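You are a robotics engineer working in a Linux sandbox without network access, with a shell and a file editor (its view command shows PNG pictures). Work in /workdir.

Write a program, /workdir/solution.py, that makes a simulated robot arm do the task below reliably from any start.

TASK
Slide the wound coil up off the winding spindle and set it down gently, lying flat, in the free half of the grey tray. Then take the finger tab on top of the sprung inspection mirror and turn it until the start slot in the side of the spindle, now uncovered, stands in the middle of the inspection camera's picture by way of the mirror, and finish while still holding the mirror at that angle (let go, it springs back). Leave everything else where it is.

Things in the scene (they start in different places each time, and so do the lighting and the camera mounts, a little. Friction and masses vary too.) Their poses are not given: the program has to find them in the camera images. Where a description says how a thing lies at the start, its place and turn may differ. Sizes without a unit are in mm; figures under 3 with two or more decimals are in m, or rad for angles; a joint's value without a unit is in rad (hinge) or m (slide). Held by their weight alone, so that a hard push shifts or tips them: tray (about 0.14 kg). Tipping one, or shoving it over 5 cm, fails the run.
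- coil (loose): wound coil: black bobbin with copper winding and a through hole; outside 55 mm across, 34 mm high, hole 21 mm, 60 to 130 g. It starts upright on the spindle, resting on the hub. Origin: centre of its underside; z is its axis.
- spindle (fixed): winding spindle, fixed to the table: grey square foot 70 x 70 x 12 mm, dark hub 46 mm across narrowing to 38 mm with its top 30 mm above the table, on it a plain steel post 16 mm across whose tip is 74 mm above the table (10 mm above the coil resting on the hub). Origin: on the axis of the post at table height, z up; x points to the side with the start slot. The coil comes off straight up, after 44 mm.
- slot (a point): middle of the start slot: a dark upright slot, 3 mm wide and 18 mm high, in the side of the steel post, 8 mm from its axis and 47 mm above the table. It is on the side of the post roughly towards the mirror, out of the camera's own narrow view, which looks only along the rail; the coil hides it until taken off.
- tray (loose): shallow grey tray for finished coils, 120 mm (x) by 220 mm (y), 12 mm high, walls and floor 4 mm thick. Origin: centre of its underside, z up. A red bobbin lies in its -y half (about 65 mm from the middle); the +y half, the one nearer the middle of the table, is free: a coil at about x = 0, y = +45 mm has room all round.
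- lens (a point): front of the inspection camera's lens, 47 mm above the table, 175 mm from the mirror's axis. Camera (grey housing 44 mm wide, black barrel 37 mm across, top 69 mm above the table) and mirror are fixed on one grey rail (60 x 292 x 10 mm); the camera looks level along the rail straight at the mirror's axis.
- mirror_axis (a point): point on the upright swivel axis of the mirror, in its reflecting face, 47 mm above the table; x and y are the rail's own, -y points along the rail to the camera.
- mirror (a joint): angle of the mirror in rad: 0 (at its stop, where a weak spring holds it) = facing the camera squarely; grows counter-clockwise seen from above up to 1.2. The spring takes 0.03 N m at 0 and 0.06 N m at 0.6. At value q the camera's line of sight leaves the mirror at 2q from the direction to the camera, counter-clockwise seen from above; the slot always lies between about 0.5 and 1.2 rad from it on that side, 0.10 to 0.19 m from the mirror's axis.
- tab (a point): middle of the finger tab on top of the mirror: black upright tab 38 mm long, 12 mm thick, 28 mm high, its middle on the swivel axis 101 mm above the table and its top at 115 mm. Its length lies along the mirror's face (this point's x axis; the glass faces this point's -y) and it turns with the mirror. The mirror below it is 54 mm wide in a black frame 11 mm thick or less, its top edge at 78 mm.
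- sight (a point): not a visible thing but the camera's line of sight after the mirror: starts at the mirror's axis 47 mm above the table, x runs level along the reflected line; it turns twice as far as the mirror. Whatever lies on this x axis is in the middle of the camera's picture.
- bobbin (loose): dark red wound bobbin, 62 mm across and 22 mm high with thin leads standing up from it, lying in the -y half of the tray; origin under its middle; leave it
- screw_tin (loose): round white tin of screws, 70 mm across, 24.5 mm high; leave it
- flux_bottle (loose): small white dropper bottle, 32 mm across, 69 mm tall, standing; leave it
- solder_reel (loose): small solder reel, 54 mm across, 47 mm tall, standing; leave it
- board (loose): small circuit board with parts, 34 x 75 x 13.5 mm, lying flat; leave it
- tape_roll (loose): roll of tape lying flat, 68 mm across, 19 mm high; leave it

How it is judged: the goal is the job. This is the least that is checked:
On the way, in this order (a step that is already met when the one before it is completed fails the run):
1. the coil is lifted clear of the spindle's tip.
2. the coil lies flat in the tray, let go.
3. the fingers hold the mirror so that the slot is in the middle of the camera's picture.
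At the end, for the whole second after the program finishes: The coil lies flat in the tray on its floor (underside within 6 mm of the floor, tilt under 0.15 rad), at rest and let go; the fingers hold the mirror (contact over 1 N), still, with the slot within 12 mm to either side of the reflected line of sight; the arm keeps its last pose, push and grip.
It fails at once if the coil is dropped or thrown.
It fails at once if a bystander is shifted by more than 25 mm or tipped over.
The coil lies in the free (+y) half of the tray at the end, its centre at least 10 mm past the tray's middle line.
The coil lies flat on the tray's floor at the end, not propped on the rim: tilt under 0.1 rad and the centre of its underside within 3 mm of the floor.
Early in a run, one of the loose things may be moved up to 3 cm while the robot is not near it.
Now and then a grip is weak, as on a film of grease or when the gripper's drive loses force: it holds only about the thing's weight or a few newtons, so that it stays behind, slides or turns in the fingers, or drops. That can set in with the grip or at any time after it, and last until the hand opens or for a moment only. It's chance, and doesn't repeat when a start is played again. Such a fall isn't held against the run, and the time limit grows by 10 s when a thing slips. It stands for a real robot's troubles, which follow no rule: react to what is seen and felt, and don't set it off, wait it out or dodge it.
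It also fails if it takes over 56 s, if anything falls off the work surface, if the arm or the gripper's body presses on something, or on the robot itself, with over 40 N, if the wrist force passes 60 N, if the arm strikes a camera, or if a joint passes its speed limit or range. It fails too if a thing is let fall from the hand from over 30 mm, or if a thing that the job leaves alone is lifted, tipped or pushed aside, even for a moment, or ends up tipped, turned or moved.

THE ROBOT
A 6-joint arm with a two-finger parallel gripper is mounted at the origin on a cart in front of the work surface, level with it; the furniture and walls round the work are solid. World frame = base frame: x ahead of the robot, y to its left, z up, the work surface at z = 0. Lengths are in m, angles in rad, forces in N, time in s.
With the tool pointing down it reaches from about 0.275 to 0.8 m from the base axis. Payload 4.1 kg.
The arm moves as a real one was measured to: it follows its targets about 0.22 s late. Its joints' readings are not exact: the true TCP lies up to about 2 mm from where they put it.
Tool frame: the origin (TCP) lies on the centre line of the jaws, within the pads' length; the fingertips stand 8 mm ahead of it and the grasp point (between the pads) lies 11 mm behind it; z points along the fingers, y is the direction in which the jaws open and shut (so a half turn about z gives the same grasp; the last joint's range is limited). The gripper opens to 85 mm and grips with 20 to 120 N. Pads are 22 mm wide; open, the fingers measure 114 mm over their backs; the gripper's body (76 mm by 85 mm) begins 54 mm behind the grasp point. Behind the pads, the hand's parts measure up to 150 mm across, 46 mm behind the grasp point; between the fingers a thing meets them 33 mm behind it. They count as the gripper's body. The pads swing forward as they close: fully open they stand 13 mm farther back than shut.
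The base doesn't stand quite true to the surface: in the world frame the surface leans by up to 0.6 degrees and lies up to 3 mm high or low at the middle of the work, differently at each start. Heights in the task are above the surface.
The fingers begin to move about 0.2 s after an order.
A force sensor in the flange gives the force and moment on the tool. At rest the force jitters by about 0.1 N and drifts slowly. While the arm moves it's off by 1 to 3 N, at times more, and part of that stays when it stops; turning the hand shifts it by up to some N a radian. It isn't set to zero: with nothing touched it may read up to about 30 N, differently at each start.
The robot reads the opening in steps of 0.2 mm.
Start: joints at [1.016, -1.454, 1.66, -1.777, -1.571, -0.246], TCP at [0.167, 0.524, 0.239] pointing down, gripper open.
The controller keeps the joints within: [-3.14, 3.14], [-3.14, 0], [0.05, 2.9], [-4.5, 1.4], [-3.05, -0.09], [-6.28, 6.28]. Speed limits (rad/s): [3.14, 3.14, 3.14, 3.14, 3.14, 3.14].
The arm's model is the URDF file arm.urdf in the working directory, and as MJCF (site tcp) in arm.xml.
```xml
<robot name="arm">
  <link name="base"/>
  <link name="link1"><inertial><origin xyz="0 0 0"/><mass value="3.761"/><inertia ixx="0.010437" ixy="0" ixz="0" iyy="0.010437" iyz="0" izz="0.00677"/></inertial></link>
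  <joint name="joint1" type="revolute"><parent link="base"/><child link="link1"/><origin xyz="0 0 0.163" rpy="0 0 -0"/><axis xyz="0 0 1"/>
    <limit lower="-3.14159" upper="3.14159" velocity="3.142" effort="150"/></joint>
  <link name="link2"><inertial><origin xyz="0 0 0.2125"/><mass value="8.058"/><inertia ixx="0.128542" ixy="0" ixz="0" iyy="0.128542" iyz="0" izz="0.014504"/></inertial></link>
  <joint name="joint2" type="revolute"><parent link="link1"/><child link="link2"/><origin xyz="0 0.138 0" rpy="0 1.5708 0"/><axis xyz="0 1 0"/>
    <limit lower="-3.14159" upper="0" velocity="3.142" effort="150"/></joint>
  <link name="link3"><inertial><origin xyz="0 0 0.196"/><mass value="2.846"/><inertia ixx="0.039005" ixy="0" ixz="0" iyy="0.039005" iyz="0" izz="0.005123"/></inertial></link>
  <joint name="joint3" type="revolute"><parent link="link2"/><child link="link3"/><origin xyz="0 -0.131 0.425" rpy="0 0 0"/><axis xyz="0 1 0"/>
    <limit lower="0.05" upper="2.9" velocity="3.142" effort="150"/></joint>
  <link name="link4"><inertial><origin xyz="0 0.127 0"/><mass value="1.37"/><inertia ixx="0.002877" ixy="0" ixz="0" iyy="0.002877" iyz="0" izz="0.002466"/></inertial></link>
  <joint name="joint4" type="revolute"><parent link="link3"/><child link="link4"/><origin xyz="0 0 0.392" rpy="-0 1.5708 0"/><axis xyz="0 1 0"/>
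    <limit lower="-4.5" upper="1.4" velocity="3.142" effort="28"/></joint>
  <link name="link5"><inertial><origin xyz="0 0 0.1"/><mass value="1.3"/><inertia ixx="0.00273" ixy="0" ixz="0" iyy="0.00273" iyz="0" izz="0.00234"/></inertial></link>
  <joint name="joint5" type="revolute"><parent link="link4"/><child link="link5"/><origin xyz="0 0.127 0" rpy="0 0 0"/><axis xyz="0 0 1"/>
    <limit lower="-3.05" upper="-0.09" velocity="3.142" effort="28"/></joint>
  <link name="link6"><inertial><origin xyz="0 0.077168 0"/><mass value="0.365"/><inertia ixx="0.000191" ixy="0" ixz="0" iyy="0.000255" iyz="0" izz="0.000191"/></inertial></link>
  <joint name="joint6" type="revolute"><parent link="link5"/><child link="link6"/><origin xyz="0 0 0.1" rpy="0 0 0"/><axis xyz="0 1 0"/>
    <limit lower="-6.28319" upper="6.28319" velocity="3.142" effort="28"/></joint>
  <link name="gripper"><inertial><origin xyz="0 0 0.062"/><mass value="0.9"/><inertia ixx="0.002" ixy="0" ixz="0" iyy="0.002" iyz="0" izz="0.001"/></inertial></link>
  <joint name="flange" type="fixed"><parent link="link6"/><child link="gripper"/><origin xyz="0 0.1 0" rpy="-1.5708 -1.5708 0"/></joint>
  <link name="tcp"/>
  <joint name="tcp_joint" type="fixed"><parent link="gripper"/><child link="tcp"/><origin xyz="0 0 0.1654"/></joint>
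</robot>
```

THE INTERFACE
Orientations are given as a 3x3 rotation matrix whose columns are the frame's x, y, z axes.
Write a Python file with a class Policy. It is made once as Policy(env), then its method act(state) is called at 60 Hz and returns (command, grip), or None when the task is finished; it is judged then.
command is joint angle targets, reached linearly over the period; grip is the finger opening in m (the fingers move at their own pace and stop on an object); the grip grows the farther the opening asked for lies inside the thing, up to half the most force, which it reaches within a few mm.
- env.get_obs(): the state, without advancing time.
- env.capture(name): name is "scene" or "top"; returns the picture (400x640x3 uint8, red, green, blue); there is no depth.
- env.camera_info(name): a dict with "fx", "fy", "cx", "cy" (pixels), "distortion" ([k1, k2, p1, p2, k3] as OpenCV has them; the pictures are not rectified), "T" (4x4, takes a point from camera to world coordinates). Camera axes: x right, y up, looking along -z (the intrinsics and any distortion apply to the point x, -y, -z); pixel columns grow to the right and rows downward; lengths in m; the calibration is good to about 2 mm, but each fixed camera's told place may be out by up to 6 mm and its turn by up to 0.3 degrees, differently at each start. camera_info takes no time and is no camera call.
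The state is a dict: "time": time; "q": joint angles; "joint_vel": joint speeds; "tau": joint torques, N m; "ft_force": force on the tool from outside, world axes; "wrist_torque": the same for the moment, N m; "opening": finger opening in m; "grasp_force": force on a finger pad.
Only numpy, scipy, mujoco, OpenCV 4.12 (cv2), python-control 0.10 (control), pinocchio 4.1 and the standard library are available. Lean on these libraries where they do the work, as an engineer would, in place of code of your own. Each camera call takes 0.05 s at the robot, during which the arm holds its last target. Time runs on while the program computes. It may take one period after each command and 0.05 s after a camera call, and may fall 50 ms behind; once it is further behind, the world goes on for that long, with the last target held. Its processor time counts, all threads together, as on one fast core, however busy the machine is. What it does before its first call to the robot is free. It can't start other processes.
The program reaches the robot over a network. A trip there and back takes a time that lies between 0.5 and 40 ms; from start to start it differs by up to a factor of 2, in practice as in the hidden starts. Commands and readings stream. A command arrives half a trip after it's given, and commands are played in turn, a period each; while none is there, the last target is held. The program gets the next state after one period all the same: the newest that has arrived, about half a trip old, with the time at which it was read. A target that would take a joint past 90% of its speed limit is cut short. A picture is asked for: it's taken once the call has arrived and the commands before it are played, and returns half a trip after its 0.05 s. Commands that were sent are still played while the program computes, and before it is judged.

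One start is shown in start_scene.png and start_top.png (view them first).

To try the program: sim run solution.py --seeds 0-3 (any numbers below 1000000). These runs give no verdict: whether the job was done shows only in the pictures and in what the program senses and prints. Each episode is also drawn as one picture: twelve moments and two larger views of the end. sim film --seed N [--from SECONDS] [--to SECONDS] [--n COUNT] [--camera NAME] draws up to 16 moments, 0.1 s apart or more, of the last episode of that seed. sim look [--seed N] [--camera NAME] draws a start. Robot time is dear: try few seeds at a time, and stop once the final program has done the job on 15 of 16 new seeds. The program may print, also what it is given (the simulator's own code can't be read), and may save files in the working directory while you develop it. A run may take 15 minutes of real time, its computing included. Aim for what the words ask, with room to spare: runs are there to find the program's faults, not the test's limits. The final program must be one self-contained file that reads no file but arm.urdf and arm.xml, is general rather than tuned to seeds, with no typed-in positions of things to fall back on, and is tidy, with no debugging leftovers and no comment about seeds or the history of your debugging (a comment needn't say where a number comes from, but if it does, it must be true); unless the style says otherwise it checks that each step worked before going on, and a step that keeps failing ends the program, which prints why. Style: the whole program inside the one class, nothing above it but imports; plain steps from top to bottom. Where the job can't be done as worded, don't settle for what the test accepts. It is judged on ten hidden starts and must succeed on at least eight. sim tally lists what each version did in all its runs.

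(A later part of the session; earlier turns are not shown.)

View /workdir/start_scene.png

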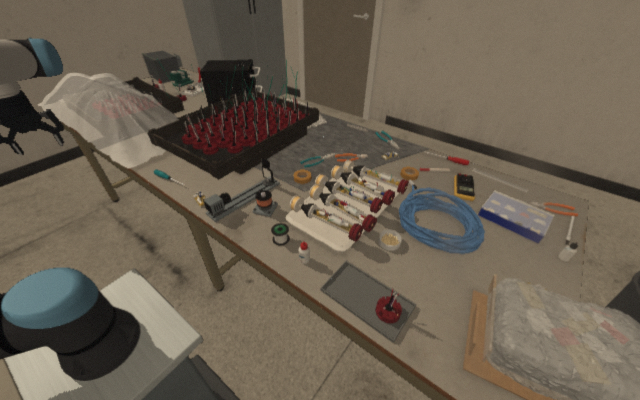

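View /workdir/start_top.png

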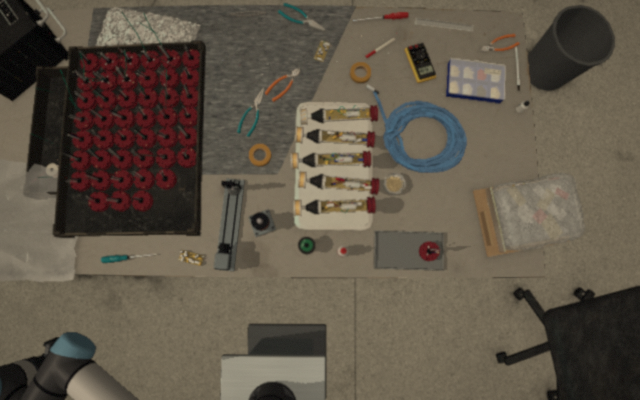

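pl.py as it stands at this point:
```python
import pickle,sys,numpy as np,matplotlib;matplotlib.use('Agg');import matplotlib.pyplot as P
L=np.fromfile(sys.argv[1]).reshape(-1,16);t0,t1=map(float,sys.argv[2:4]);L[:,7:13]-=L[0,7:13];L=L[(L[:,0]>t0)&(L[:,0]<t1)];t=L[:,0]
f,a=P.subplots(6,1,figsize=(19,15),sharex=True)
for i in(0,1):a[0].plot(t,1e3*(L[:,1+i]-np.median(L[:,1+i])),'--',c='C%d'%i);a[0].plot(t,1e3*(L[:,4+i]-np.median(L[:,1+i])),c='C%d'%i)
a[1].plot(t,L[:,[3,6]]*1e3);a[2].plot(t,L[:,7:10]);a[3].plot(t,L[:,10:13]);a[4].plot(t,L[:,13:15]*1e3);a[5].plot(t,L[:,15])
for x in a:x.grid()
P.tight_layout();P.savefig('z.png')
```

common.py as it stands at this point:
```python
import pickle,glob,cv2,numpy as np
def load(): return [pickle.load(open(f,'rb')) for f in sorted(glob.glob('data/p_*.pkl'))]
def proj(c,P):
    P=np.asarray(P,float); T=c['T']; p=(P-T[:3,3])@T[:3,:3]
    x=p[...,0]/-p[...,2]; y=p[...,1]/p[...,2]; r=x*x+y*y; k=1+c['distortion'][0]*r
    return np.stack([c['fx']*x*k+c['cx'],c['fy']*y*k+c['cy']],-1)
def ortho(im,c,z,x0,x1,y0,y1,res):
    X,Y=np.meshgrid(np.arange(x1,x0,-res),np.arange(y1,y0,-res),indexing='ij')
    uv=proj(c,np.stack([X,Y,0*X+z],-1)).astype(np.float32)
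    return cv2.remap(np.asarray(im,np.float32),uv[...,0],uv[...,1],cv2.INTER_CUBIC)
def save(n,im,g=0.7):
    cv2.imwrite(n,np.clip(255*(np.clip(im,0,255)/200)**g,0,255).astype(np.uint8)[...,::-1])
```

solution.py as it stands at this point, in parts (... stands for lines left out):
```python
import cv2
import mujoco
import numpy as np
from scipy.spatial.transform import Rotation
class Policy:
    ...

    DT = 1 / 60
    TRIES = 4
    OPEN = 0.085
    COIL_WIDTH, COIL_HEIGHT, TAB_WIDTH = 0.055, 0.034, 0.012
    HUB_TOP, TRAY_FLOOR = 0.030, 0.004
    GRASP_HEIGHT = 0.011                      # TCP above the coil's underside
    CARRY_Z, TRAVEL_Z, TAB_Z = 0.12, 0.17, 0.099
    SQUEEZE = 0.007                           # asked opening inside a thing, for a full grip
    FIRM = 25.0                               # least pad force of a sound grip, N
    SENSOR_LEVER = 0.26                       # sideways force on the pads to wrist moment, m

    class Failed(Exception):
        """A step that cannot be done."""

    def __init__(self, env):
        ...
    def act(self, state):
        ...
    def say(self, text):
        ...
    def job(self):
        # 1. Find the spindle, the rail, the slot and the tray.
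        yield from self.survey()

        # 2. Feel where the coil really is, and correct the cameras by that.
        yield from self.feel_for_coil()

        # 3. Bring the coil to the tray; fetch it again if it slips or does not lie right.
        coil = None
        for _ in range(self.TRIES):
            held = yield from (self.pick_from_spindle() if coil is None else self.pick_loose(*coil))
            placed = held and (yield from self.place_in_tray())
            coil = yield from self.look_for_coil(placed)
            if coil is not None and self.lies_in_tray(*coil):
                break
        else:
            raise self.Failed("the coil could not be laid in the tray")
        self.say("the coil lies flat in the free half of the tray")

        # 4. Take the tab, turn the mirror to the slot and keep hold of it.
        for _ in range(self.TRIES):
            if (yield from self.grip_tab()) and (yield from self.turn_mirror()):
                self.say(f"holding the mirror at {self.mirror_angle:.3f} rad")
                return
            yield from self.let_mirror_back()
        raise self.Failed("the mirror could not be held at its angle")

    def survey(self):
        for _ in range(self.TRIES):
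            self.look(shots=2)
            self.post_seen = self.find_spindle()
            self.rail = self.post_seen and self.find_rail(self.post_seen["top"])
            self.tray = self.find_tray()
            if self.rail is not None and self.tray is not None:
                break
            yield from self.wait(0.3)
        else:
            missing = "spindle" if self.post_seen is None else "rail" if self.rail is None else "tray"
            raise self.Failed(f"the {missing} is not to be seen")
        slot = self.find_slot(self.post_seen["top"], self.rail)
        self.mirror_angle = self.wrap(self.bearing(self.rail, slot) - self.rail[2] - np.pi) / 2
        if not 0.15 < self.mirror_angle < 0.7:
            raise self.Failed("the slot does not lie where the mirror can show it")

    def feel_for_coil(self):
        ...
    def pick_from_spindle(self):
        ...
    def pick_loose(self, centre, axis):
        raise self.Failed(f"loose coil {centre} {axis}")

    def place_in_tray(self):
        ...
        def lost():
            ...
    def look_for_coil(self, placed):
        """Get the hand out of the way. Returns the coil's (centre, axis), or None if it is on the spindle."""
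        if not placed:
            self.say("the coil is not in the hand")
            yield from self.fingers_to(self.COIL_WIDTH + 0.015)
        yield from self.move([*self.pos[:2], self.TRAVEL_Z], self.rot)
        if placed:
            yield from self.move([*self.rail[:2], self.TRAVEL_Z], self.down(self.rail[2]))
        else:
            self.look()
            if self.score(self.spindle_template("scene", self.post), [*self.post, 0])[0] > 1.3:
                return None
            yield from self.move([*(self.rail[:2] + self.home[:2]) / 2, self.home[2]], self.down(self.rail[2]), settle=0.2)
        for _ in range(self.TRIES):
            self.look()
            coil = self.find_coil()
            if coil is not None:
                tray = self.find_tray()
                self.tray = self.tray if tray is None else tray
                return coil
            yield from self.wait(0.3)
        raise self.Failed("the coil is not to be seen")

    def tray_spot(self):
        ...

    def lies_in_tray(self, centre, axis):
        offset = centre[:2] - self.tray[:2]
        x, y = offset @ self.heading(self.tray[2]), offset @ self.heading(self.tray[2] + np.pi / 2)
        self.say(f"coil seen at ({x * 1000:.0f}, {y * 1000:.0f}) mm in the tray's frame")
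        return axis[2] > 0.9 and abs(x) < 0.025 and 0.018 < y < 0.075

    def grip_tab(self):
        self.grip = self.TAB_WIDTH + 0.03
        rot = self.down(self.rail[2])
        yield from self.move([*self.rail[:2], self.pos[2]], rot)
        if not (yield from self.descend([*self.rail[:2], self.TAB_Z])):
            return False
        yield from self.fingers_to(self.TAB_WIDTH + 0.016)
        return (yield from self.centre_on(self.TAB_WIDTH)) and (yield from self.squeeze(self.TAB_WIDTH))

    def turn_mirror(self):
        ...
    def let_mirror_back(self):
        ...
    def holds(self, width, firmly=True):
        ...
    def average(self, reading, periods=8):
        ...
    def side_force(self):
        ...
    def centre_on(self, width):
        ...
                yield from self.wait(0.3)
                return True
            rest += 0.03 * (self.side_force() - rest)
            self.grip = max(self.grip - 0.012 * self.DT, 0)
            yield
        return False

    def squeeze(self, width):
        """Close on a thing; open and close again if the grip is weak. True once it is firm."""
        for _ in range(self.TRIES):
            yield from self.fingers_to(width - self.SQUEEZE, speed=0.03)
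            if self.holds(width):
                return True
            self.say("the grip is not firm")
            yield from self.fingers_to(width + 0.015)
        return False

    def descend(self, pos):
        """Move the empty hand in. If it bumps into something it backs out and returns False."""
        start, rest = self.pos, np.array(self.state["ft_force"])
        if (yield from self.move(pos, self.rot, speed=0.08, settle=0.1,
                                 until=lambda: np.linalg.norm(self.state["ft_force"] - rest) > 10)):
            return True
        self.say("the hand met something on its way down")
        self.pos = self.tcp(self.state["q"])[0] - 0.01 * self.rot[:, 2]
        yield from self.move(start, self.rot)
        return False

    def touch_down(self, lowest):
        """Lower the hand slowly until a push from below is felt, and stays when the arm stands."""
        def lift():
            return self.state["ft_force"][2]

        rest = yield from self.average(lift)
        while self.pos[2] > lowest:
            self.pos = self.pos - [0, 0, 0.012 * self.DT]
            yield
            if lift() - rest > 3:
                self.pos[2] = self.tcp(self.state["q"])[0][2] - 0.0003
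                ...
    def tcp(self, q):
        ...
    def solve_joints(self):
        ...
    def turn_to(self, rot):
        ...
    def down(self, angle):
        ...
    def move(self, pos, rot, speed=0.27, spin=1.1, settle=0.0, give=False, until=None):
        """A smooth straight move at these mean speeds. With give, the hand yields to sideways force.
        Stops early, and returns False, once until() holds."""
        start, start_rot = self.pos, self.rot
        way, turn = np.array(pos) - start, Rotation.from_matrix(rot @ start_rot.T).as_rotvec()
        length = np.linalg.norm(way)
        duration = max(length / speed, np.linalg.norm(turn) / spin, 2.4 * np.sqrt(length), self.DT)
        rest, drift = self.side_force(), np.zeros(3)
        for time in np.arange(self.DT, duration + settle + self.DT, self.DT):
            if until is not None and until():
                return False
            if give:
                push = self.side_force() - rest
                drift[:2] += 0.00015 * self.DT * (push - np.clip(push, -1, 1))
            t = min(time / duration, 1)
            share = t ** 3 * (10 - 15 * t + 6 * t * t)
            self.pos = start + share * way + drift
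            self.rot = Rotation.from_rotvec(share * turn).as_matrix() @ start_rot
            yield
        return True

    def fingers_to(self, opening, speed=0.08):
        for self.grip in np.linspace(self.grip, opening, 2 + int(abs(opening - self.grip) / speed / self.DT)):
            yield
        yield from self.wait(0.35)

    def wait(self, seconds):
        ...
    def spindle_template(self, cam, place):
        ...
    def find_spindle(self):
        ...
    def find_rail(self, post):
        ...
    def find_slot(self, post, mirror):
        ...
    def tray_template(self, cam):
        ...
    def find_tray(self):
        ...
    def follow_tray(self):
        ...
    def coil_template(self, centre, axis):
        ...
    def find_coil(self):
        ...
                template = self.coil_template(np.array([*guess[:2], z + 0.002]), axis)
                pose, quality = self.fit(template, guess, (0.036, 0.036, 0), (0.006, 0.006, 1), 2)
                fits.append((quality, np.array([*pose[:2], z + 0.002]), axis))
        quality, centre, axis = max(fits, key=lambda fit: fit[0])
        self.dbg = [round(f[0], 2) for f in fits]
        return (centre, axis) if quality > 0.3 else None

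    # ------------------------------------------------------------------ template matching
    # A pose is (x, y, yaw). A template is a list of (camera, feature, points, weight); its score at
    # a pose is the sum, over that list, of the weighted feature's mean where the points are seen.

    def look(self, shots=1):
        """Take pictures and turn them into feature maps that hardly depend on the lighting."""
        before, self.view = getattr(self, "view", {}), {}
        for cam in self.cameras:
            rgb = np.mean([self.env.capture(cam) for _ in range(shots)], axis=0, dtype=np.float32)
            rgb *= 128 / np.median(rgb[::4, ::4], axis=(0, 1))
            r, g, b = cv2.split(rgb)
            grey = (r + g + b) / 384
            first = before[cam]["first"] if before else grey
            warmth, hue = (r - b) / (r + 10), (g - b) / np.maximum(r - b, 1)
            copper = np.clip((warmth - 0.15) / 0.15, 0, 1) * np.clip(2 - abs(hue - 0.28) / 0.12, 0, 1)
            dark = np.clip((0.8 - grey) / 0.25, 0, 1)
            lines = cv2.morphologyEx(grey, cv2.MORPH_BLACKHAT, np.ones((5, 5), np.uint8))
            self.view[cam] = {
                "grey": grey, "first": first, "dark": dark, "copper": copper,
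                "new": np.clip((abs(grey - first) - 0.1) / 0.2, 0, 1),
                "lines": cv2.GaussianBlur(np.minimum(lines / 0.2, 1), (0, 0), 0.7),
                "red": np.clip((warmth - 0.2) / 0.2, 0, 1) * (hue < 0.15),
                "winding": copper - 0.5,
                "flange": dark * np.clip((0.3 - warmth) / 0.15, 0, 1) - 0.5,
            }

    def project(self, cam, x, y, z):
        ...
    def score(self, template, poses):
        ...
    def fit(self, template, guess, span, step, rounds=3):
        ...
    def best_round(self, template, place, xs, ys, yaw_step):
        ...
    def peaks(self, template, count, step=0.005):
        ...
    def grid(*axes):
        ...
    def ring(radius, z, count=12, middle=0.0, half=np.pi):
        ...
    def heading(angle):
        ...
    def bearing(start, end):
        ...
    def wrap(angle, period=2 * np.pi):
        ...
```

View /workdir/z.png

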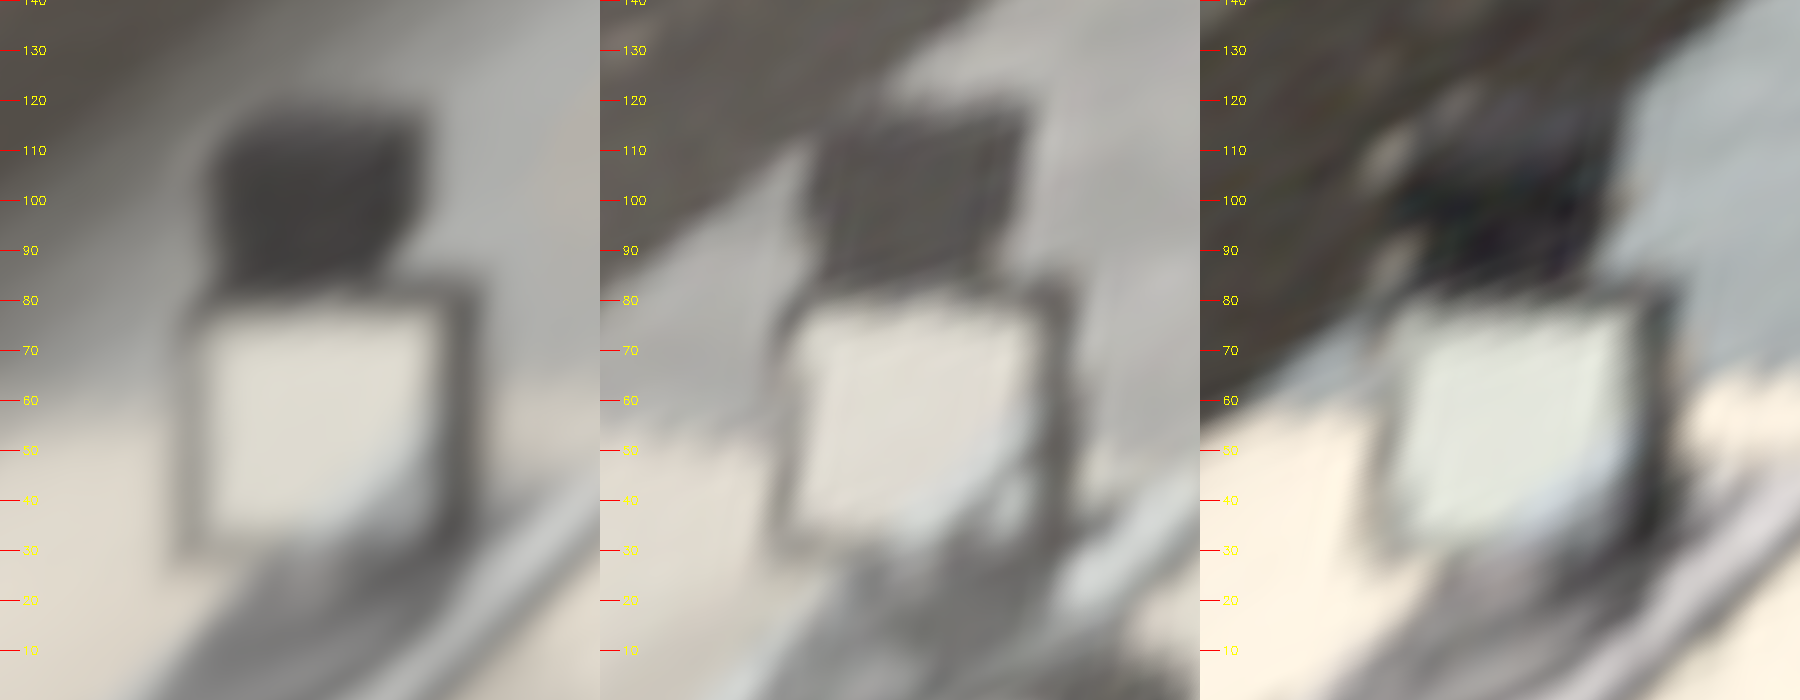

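```bash
cd /workdir; python3 - <<'E'
s=open('solution.py').read()
def rep(a,b):
    global s
    assert s.count(a)==1,a
    s=s.replace(a,b)
rep("    CARRY_Z, TRAVEL_Z, TAB_Z = 0.12, 0.17, 0.099\n","    CARRY_Z, TRAVEL_Z = 0.12, 0.17\n    TAB_Z = 0.107                             # keeps the fingertips above the wider neck under the tab\n")
rep("""        for _ in range(self.TRIES):
            if (yield from self.grip_tab()) and""","""        for raised in (0, 0.002, 0.004, 0.004):
            if (yield from self.grip_tab(self.TAB_Z + raised)) and""")
rep("def grip_tab(self):","def grip_tab(self, z):")
rep("[*self.rail[:2], self.TAB_Z]","[*self.rail[:2], z]")
rep("self.fingers_to(self.TAB_WIDTH + 0.016)","self.fingers_to(self.TAB_WIDTH + 0.02)")
rep("""                yield from self.wait(0.3)
                return True
            rest += 0.03""","""                yield from self.wait(0.35)
                return self.state["grasp_force"] < 3
            rest += 0.03""")
a=s.index("    def squeeze");b=s.index("    def descend")
s=s[:a]+'''    def squeeze(self, width):
        """Close on a thing, yielding to it; open and close again if the grip is weak. True once it is firm."""
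        rest = self.side_force()
        for _ in range(self.TRIES):
            while self.grip > width - self.SQUEEZE:
                if np.linalg.norm(self.side_force() - rest) > 12:
                    self.say("one pad presses too hard")
                    self.grip = self.state["opening"] + 0.006
                    break
                self.grip -= (0.014 if self.grip > width - 0.002 else 0.04) * self.DT
                self.pos = self.pos + self.give_way(rest)
                yield
            for _ in range(21):
                self.pos = self.pos + self.give_way(rest)
                yield
            if self.holds(width):
                return True
            self.say("the grip is not firm")
            yield from self.fingers_to(max(self.grip, width + 0.008))
        return False

    def give_way(self, rest):
        """The step for one period by which the hand yields to a sideways force of over 1 N."""
        push = self.side_force() - rest
        return np.array([*(push - np.clip(push, -1, 1)), 0]) * 0.00015 * self.DT

'''+s[b:]
rep("""                push = self.side_force() - rest
                drift[:2] += 0.00015 * self.DT * (push - np.clip(push, -1, 1))
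""","""                drift += self.give_way(rest)
""")
rep('''        raise self.Failed(f"loose coil {centre} {axis}")
''','''        """Take up a coil that has fallen or lies wrongly. True if it came along."""
        if axis[2] < 0.9:
            raise self.Failed("the coil lies on its side")
        rot = self.down(self.freest_angle(centre))
        self.grip = self.OPEN
        yield from self.move([*centre[:2], self.TRAVEL_Z], rot)
        z = centre[2] - self.COIL_HEIGHT / 2 + self.GRASP_HEIGHT + 0.004
        if not (yield from self.descend([*centre[:2], z])):
            return False
        yield from self.fingers_to(self.COIL_WIDTH + 0.012, speed=0.04)
        if not (yield from self.squeeze(self.COIL_WIDTH)):
            return False
        yield from self.move([*self.pos[:2], self.CARRY_Z], rot, speed=0.1, settle=0.2)
        return self.holds(self.COIL_WIDTH, firmly=False)
''')
rep('''    # ------------------------------------------------------------------ template matching''','''    def freest_angle(self, centre):
        """The direction of the jaws in which the fingers come down on the plainest ground."""
        fingers = self.grid([-0.06, -0.05, -0.04, 0.04, 0.05, 0.06], [-0.015, 0, 0.015], [0.02])
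        return self.fit([("top", "busy", fingers, -1)], (*centre[:2], 0), (0, 0, np.pi / 2), (1, 1, 0.1), 0)[0][2]

    # ------------------------------------------------------------------ template matching''')
rep('''                "winding": copper - 0.5,''','''                "busy": cv2.morphologyEx(grey, cv2.MORPH_GRADIENT, np.ones((5, 5), np.uint8)) + abs(grey - 1.2) / 2,
                "winding": copper - 0.5,''')
open('solution.py','w').write(s)
E
cat solution.py tail.txt > dev.py; sim run dev.py --seeds 0; python3 pl.py $(ls -t data/log_* | head -1) 25.5 99
```

View /workdir/z.png

```text
seed 0: ran (33.98 s, 0.19 s of it while the program computed)
  peaks (forces smoothed over 0.04 s; joint_speed as a share of its limit): {'wrist_N': 11.81, 'joint_speed': 0.58}
  printed:
    tray [ 0.503 -0.48   0.093] [ 0.501 -0.483  0.093]
    coil (array([ 0.491, -0.441,  0.019]), array([0, 0, 1])) [0.86, -0.37, -0.35, -0.33, -0.37, -0.43, -0.46, -0.46, -0.47, -0.49, -0.51, -0.47, -0.43, -0.59, -0.55, -0.55, -0.51, -0.5, -0.53, -0.59, -0.64, -0.67, -0.71, -0.77, -0.67, -0.58]
     24.7 s  coil seen at (-8, 40) mm in the tray's frame
     24.7 s  the coil lies flat in the free half of the tray
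     32.4 s  holding the mirror at 0.450 rad
    15176931 post err {'top': array([4., 2.]), 'scene': array([6.4, 9.1])} tab [2.1 0.1] 0.010752000000000001 59.4
seed 0 drawn, picture: /workdir/pics/film_18_0.png
1 run
```

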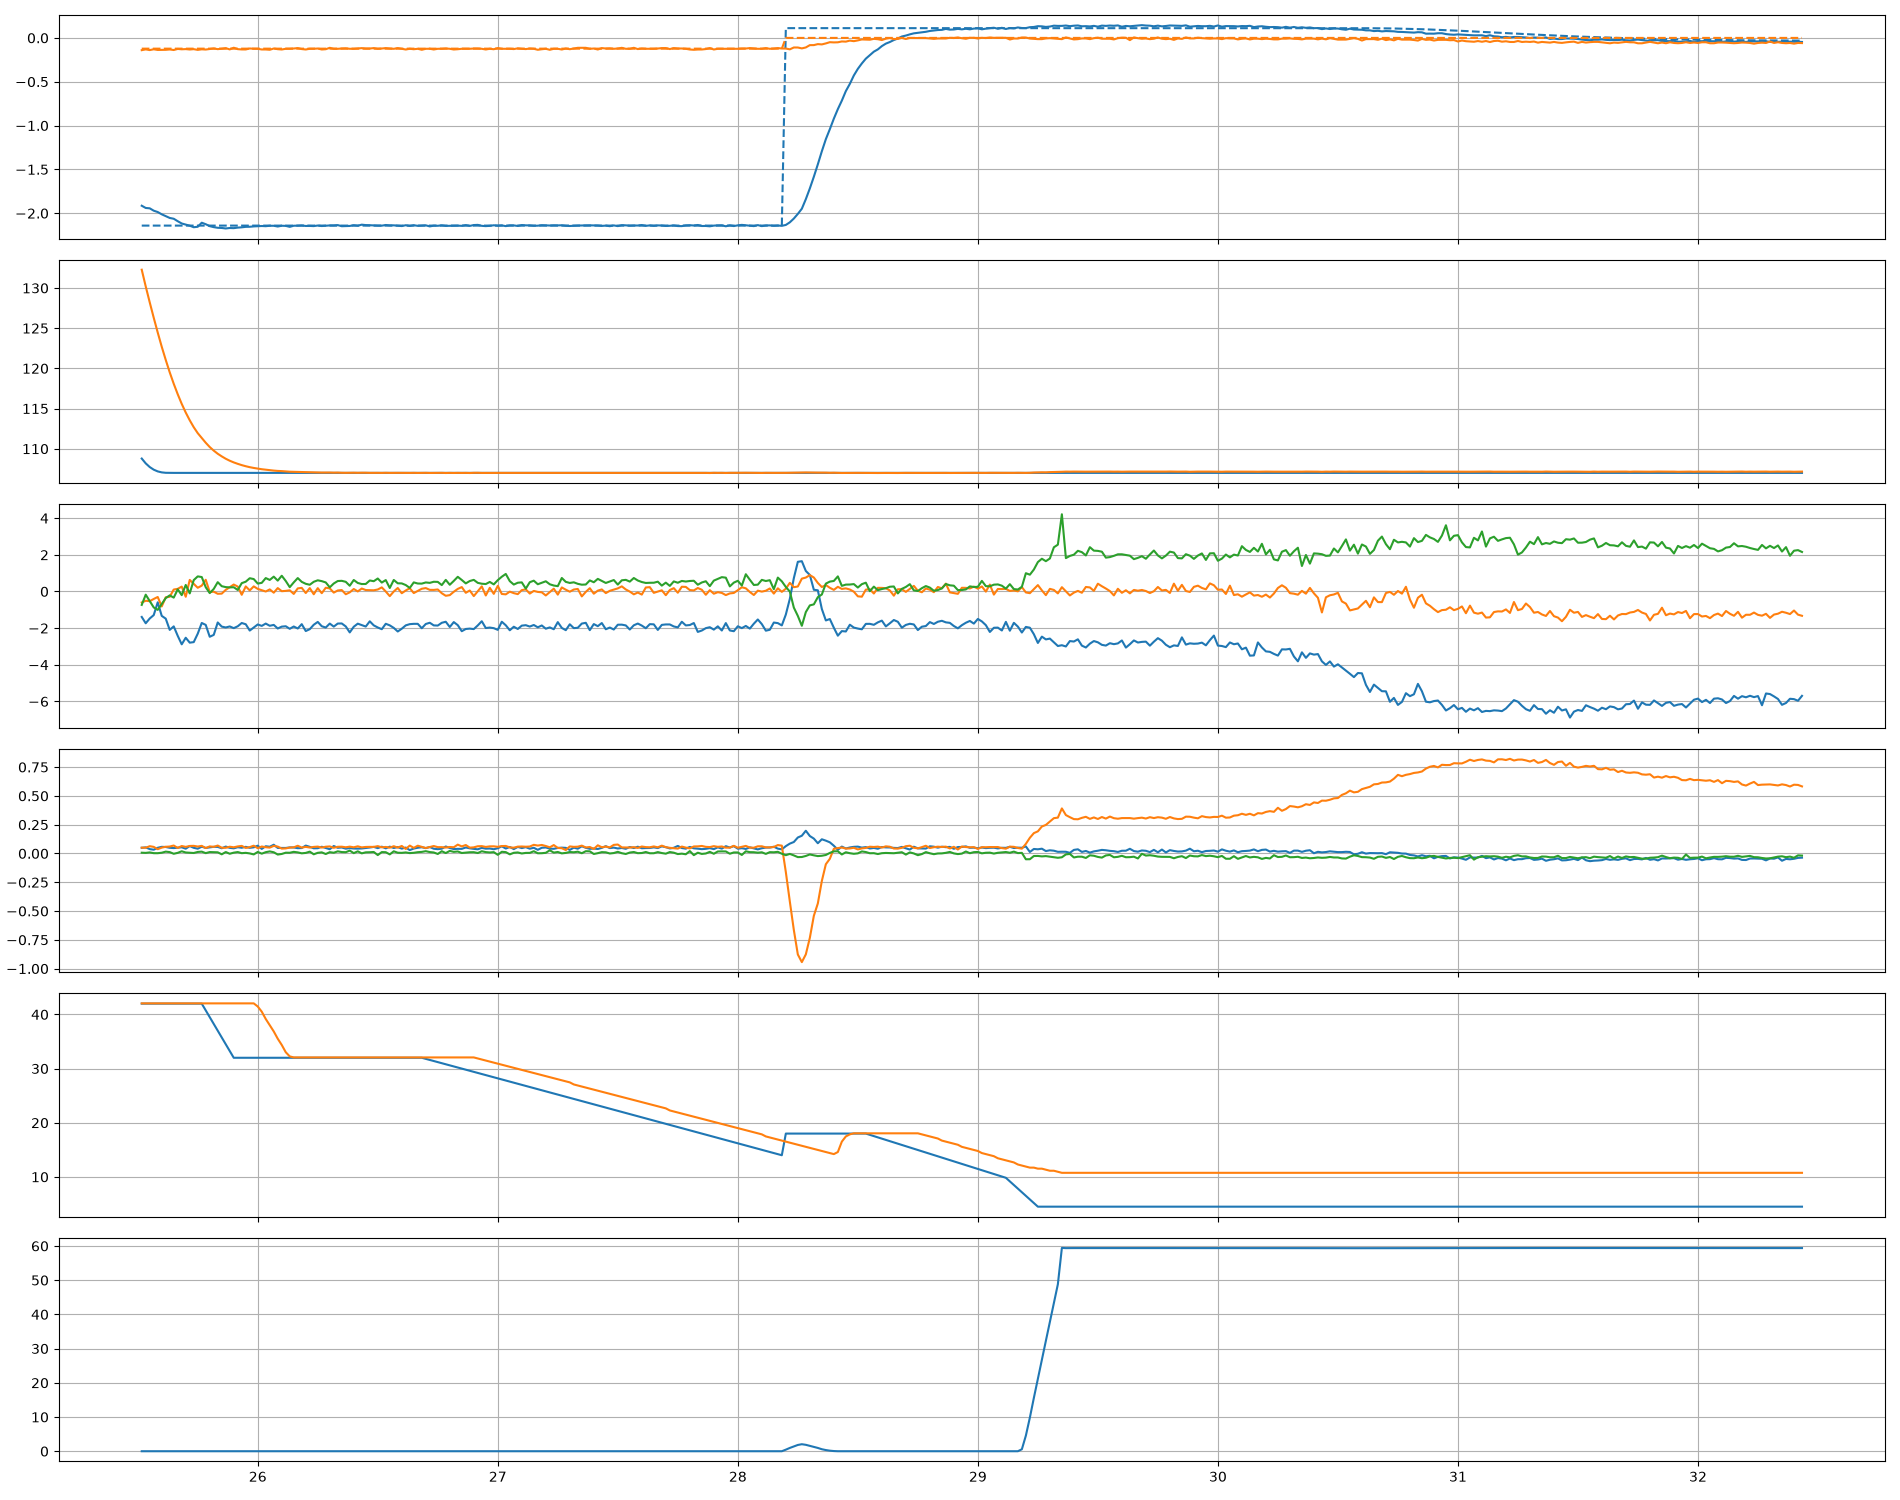

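```bash
cd /workdir; sed -i "s/print('coil',r,getattr(s,'dbg',None))/print('coil',r,s.dbg[0],s.dbg[13],max(s.dbg[1:13]+s.dbg[14:]))/" tail.txt; cat solution.py tail.txt > dev.py; sim run dev.py --seeds 1-6 | grep -v drawn
cat > chk.py <<'E'
from common import *
import sys,os
tiles=[]
for f in sorted(glob.glob('data/run_*'),key=os.path.getmtime)[-int(sys.argv[1]):]:
    d=pickle.load(open(f,'rb'));sc=[s for s in d['shots'] if s[1]=='scene'];im=np.mean([s[2] for s in sc[-2:]],0);c=d['cams']['scene']
    p=d['pos'];a=d['rail'][2]+d['mirror_angle']
    u,v=proj(c,[p[0],p[1],.06]).astype(int);K=8
    t=cv2.resize(im[v-22:v+38,u-28:u+22],None,fx=K,fy=K,interpolation=cv2.INTER_CUBIC)
    def P(y,z):return [p[0]-np.sin(a)*y,p[1]+np.cos(a)*y,z]
    for uv in proj(c,[P(y,z) for y in(-.027,.027) for z in(.028,.078)]+[[*d['post'],.072]]):
        cv2.circle(t,tuple(((uv-[u-28,v-22]+.5)*K).astype(int).tolist()),2,(255,0,0),-1)
    cv2.putText(t,f[9:-4],(5,20),0,.6,(255,255,0))
    u,v=proj(c,[*d['tray'][:2],0]).astype(int)
    b=cv2.resize(cv2.getRectSubPix(im.astype(np.float32),(133,93),(int(u),int(v))),(400,280),interpolation=cv2.INTER_CUBIC)
    tiles.append(np.vstack([t,b]))
while len(tiles)%4: tiles.append(tiles[0]*0)
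save('z.png',np.vstack([np.hstack(tiles[i:i+4]) for i in range(0,len(tiles),4)]),.6)
E
python3 chk.py 7
```

View /workdir/z.png

```text
seed 1: ran (34.25 s, 0.24 s of it while the program computed)
  peaks (forces smoothed over 0.04 s; joint_speed as a share of its limit): {'wrist_N': 12.03, 'joint_speed': 0.58}
  printed:
    tray [ 0.471 -0.484 -0.014] [ 0.471 -0.484 -0.014]
    coil (array([ 0.47366667, -0.435     ,  0.019     ]), array([0, 0, 1])) 1.14 -0.47 -0.38
     25.2 s  coil seen at (1, 49) mm in the tray's frame
     25.2 s  the coil lies flat in the free half of the tray
     32.7 s  holding the mirror at 0.406 rad
    15243890 post err {'top': array([-4.3,  6.8]), 'scene': array([1.8, 1.3])} tab [1.9 0.1] 0.01056 58.8
seed 2: ran (33.19 s, 0.27 s of it while the program computed)
  peaks (forces smoothed over 0.04 s; joint_speed as a share of its limit): {'wrist_N': 13.14, 'joint_speed': 0.58}
  printed:
    tray [ 0.496 -0.444 -0.092] [ 0.494 -0.445 -0.098]
    coil (array([ 0.498     , -0.39933333,  0.019     ]), array([0, 0, 1])) 1.13 -0.76 -0.33
     24.5 s  coil seen at (-1, 44) mm in the tray's frame
     24.5 s  the coil lies flat in the free half of the tray
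     31.6 s  holding the mirror at 0.318 rad
    15243963 post err {'top': array([5. , 3.2]), 'scene': array([-2.3,  8. ])} tab [3.4 0.1] 0.01056 59.0
seed 3: ran (34.45 s, 0.29 s of it while the program computed)
  peaks (forces smoothed over 0.04 s; joint_speed as a share of its limit): {'wrist_N': 11.94, 'joint_speed': 0.58}
  printed:
    tray [ 0.479 -0.497  0.138] [ 0.478 -0.496  0.145]
    coil (array([ 0.473     , -0.44633333,  0.019     ]), array([0, 0, 1])) 0.99 -0.82 -0.38
     25.5 s  coil seen at (1, 51) mm in the tray's frame
     25.5 s  the coil lies flat in the free half of the tray
     32.9 s  holding the mirror at 0.385 rad
    15243709 post err {'top': array([-0.8, -3.8]), 'scene': array([-4.1, -0.6])} tab [ 3.  -0.1] 0.010368 60.3
seed 4: ran (34.13 s, 0.33 s of it while the program computed)
  peaks (forces smoothed over 0.04 s; joint_speed as a share of its limit): {'wrist_N': 12.79, 'joint_speed': 0.58}
  printed:
    tray [ 0.54  -0.441 -0.034] [ 0.54  -0.442 -0.041]
    coil (array([ 0.54233333, -0.39433333,  0.019     ]), array([0, 0, 1])) 0.93 -0.8 -0.34
     24.9 s  coil seen at (0, 46) mm in the tray's frame
     24.9 s  the coil lies flat in the free half of the tray
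     32.5 s  holding the mirror at 0.419 rad
    15243720 post err {'top': array([-5.3,  1.8]), 'scene': array([-0.6,  6.4])} tab [ 2.3 -0.4] 0.010752000000000001 59.0
seed 5: ran (35.06 s, 0.18 s of it while the program computed)
  peaks (forces smoothed over 0.04 s; joint_speed as a share of its limit): {'wrist_N': 19.75, 'joint_speed': 0.58}
  printed:
    tray [ 0.494 -0.442 -0.084] [ 0.494 -0.444 -0.084]
    coil (array([ 0.49933333, -0.39533333,  0.019     ]), array([0, 0, 1])) 0.85 -0.61 -0.34
     26.0 s  coil seen at (1, 48) mm in the tray's frame
     26.0 s  the coil lies flat in the free half of the tray
     33.5 s  holding the mirror at 0.379 rad
    15290174 post err {'top': array([-1.7,  0.6]), 'scene': array([0.1, 2.6])} tab [ 1.3 -0.1] 0.01056 59.0
seed 6: ran (33.48 s, 0.14 s of it while the program computed)
  peaks (forces smoothed over 0.04 s; joint_speed as a share of its limit): {'wrist_N': 9.0, 'joint_speed': 0.58}
  printed:
    tray [ 0.505 -0.515 -0.127] [ 0.504 -0.516 -0.12 ]
    coil (array([ 0.511, -0.472,  0.019]), array([0, 0, 1])) 0.88 -0.65 -0.37
     24.8 s  coil seen at (1, 43) mm in the tray's frame
     24.8 s  the coil lies flat in the free half of the tray
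     31.9 s  holding the mirror at 0.342 rad
    15291292 post err {'top': array([ 0.5, -0.6]), 'scene': array([ 6.9, 10.5])} tab [3.6 0.2] 0.010752000000000001 58.8
6 run
```

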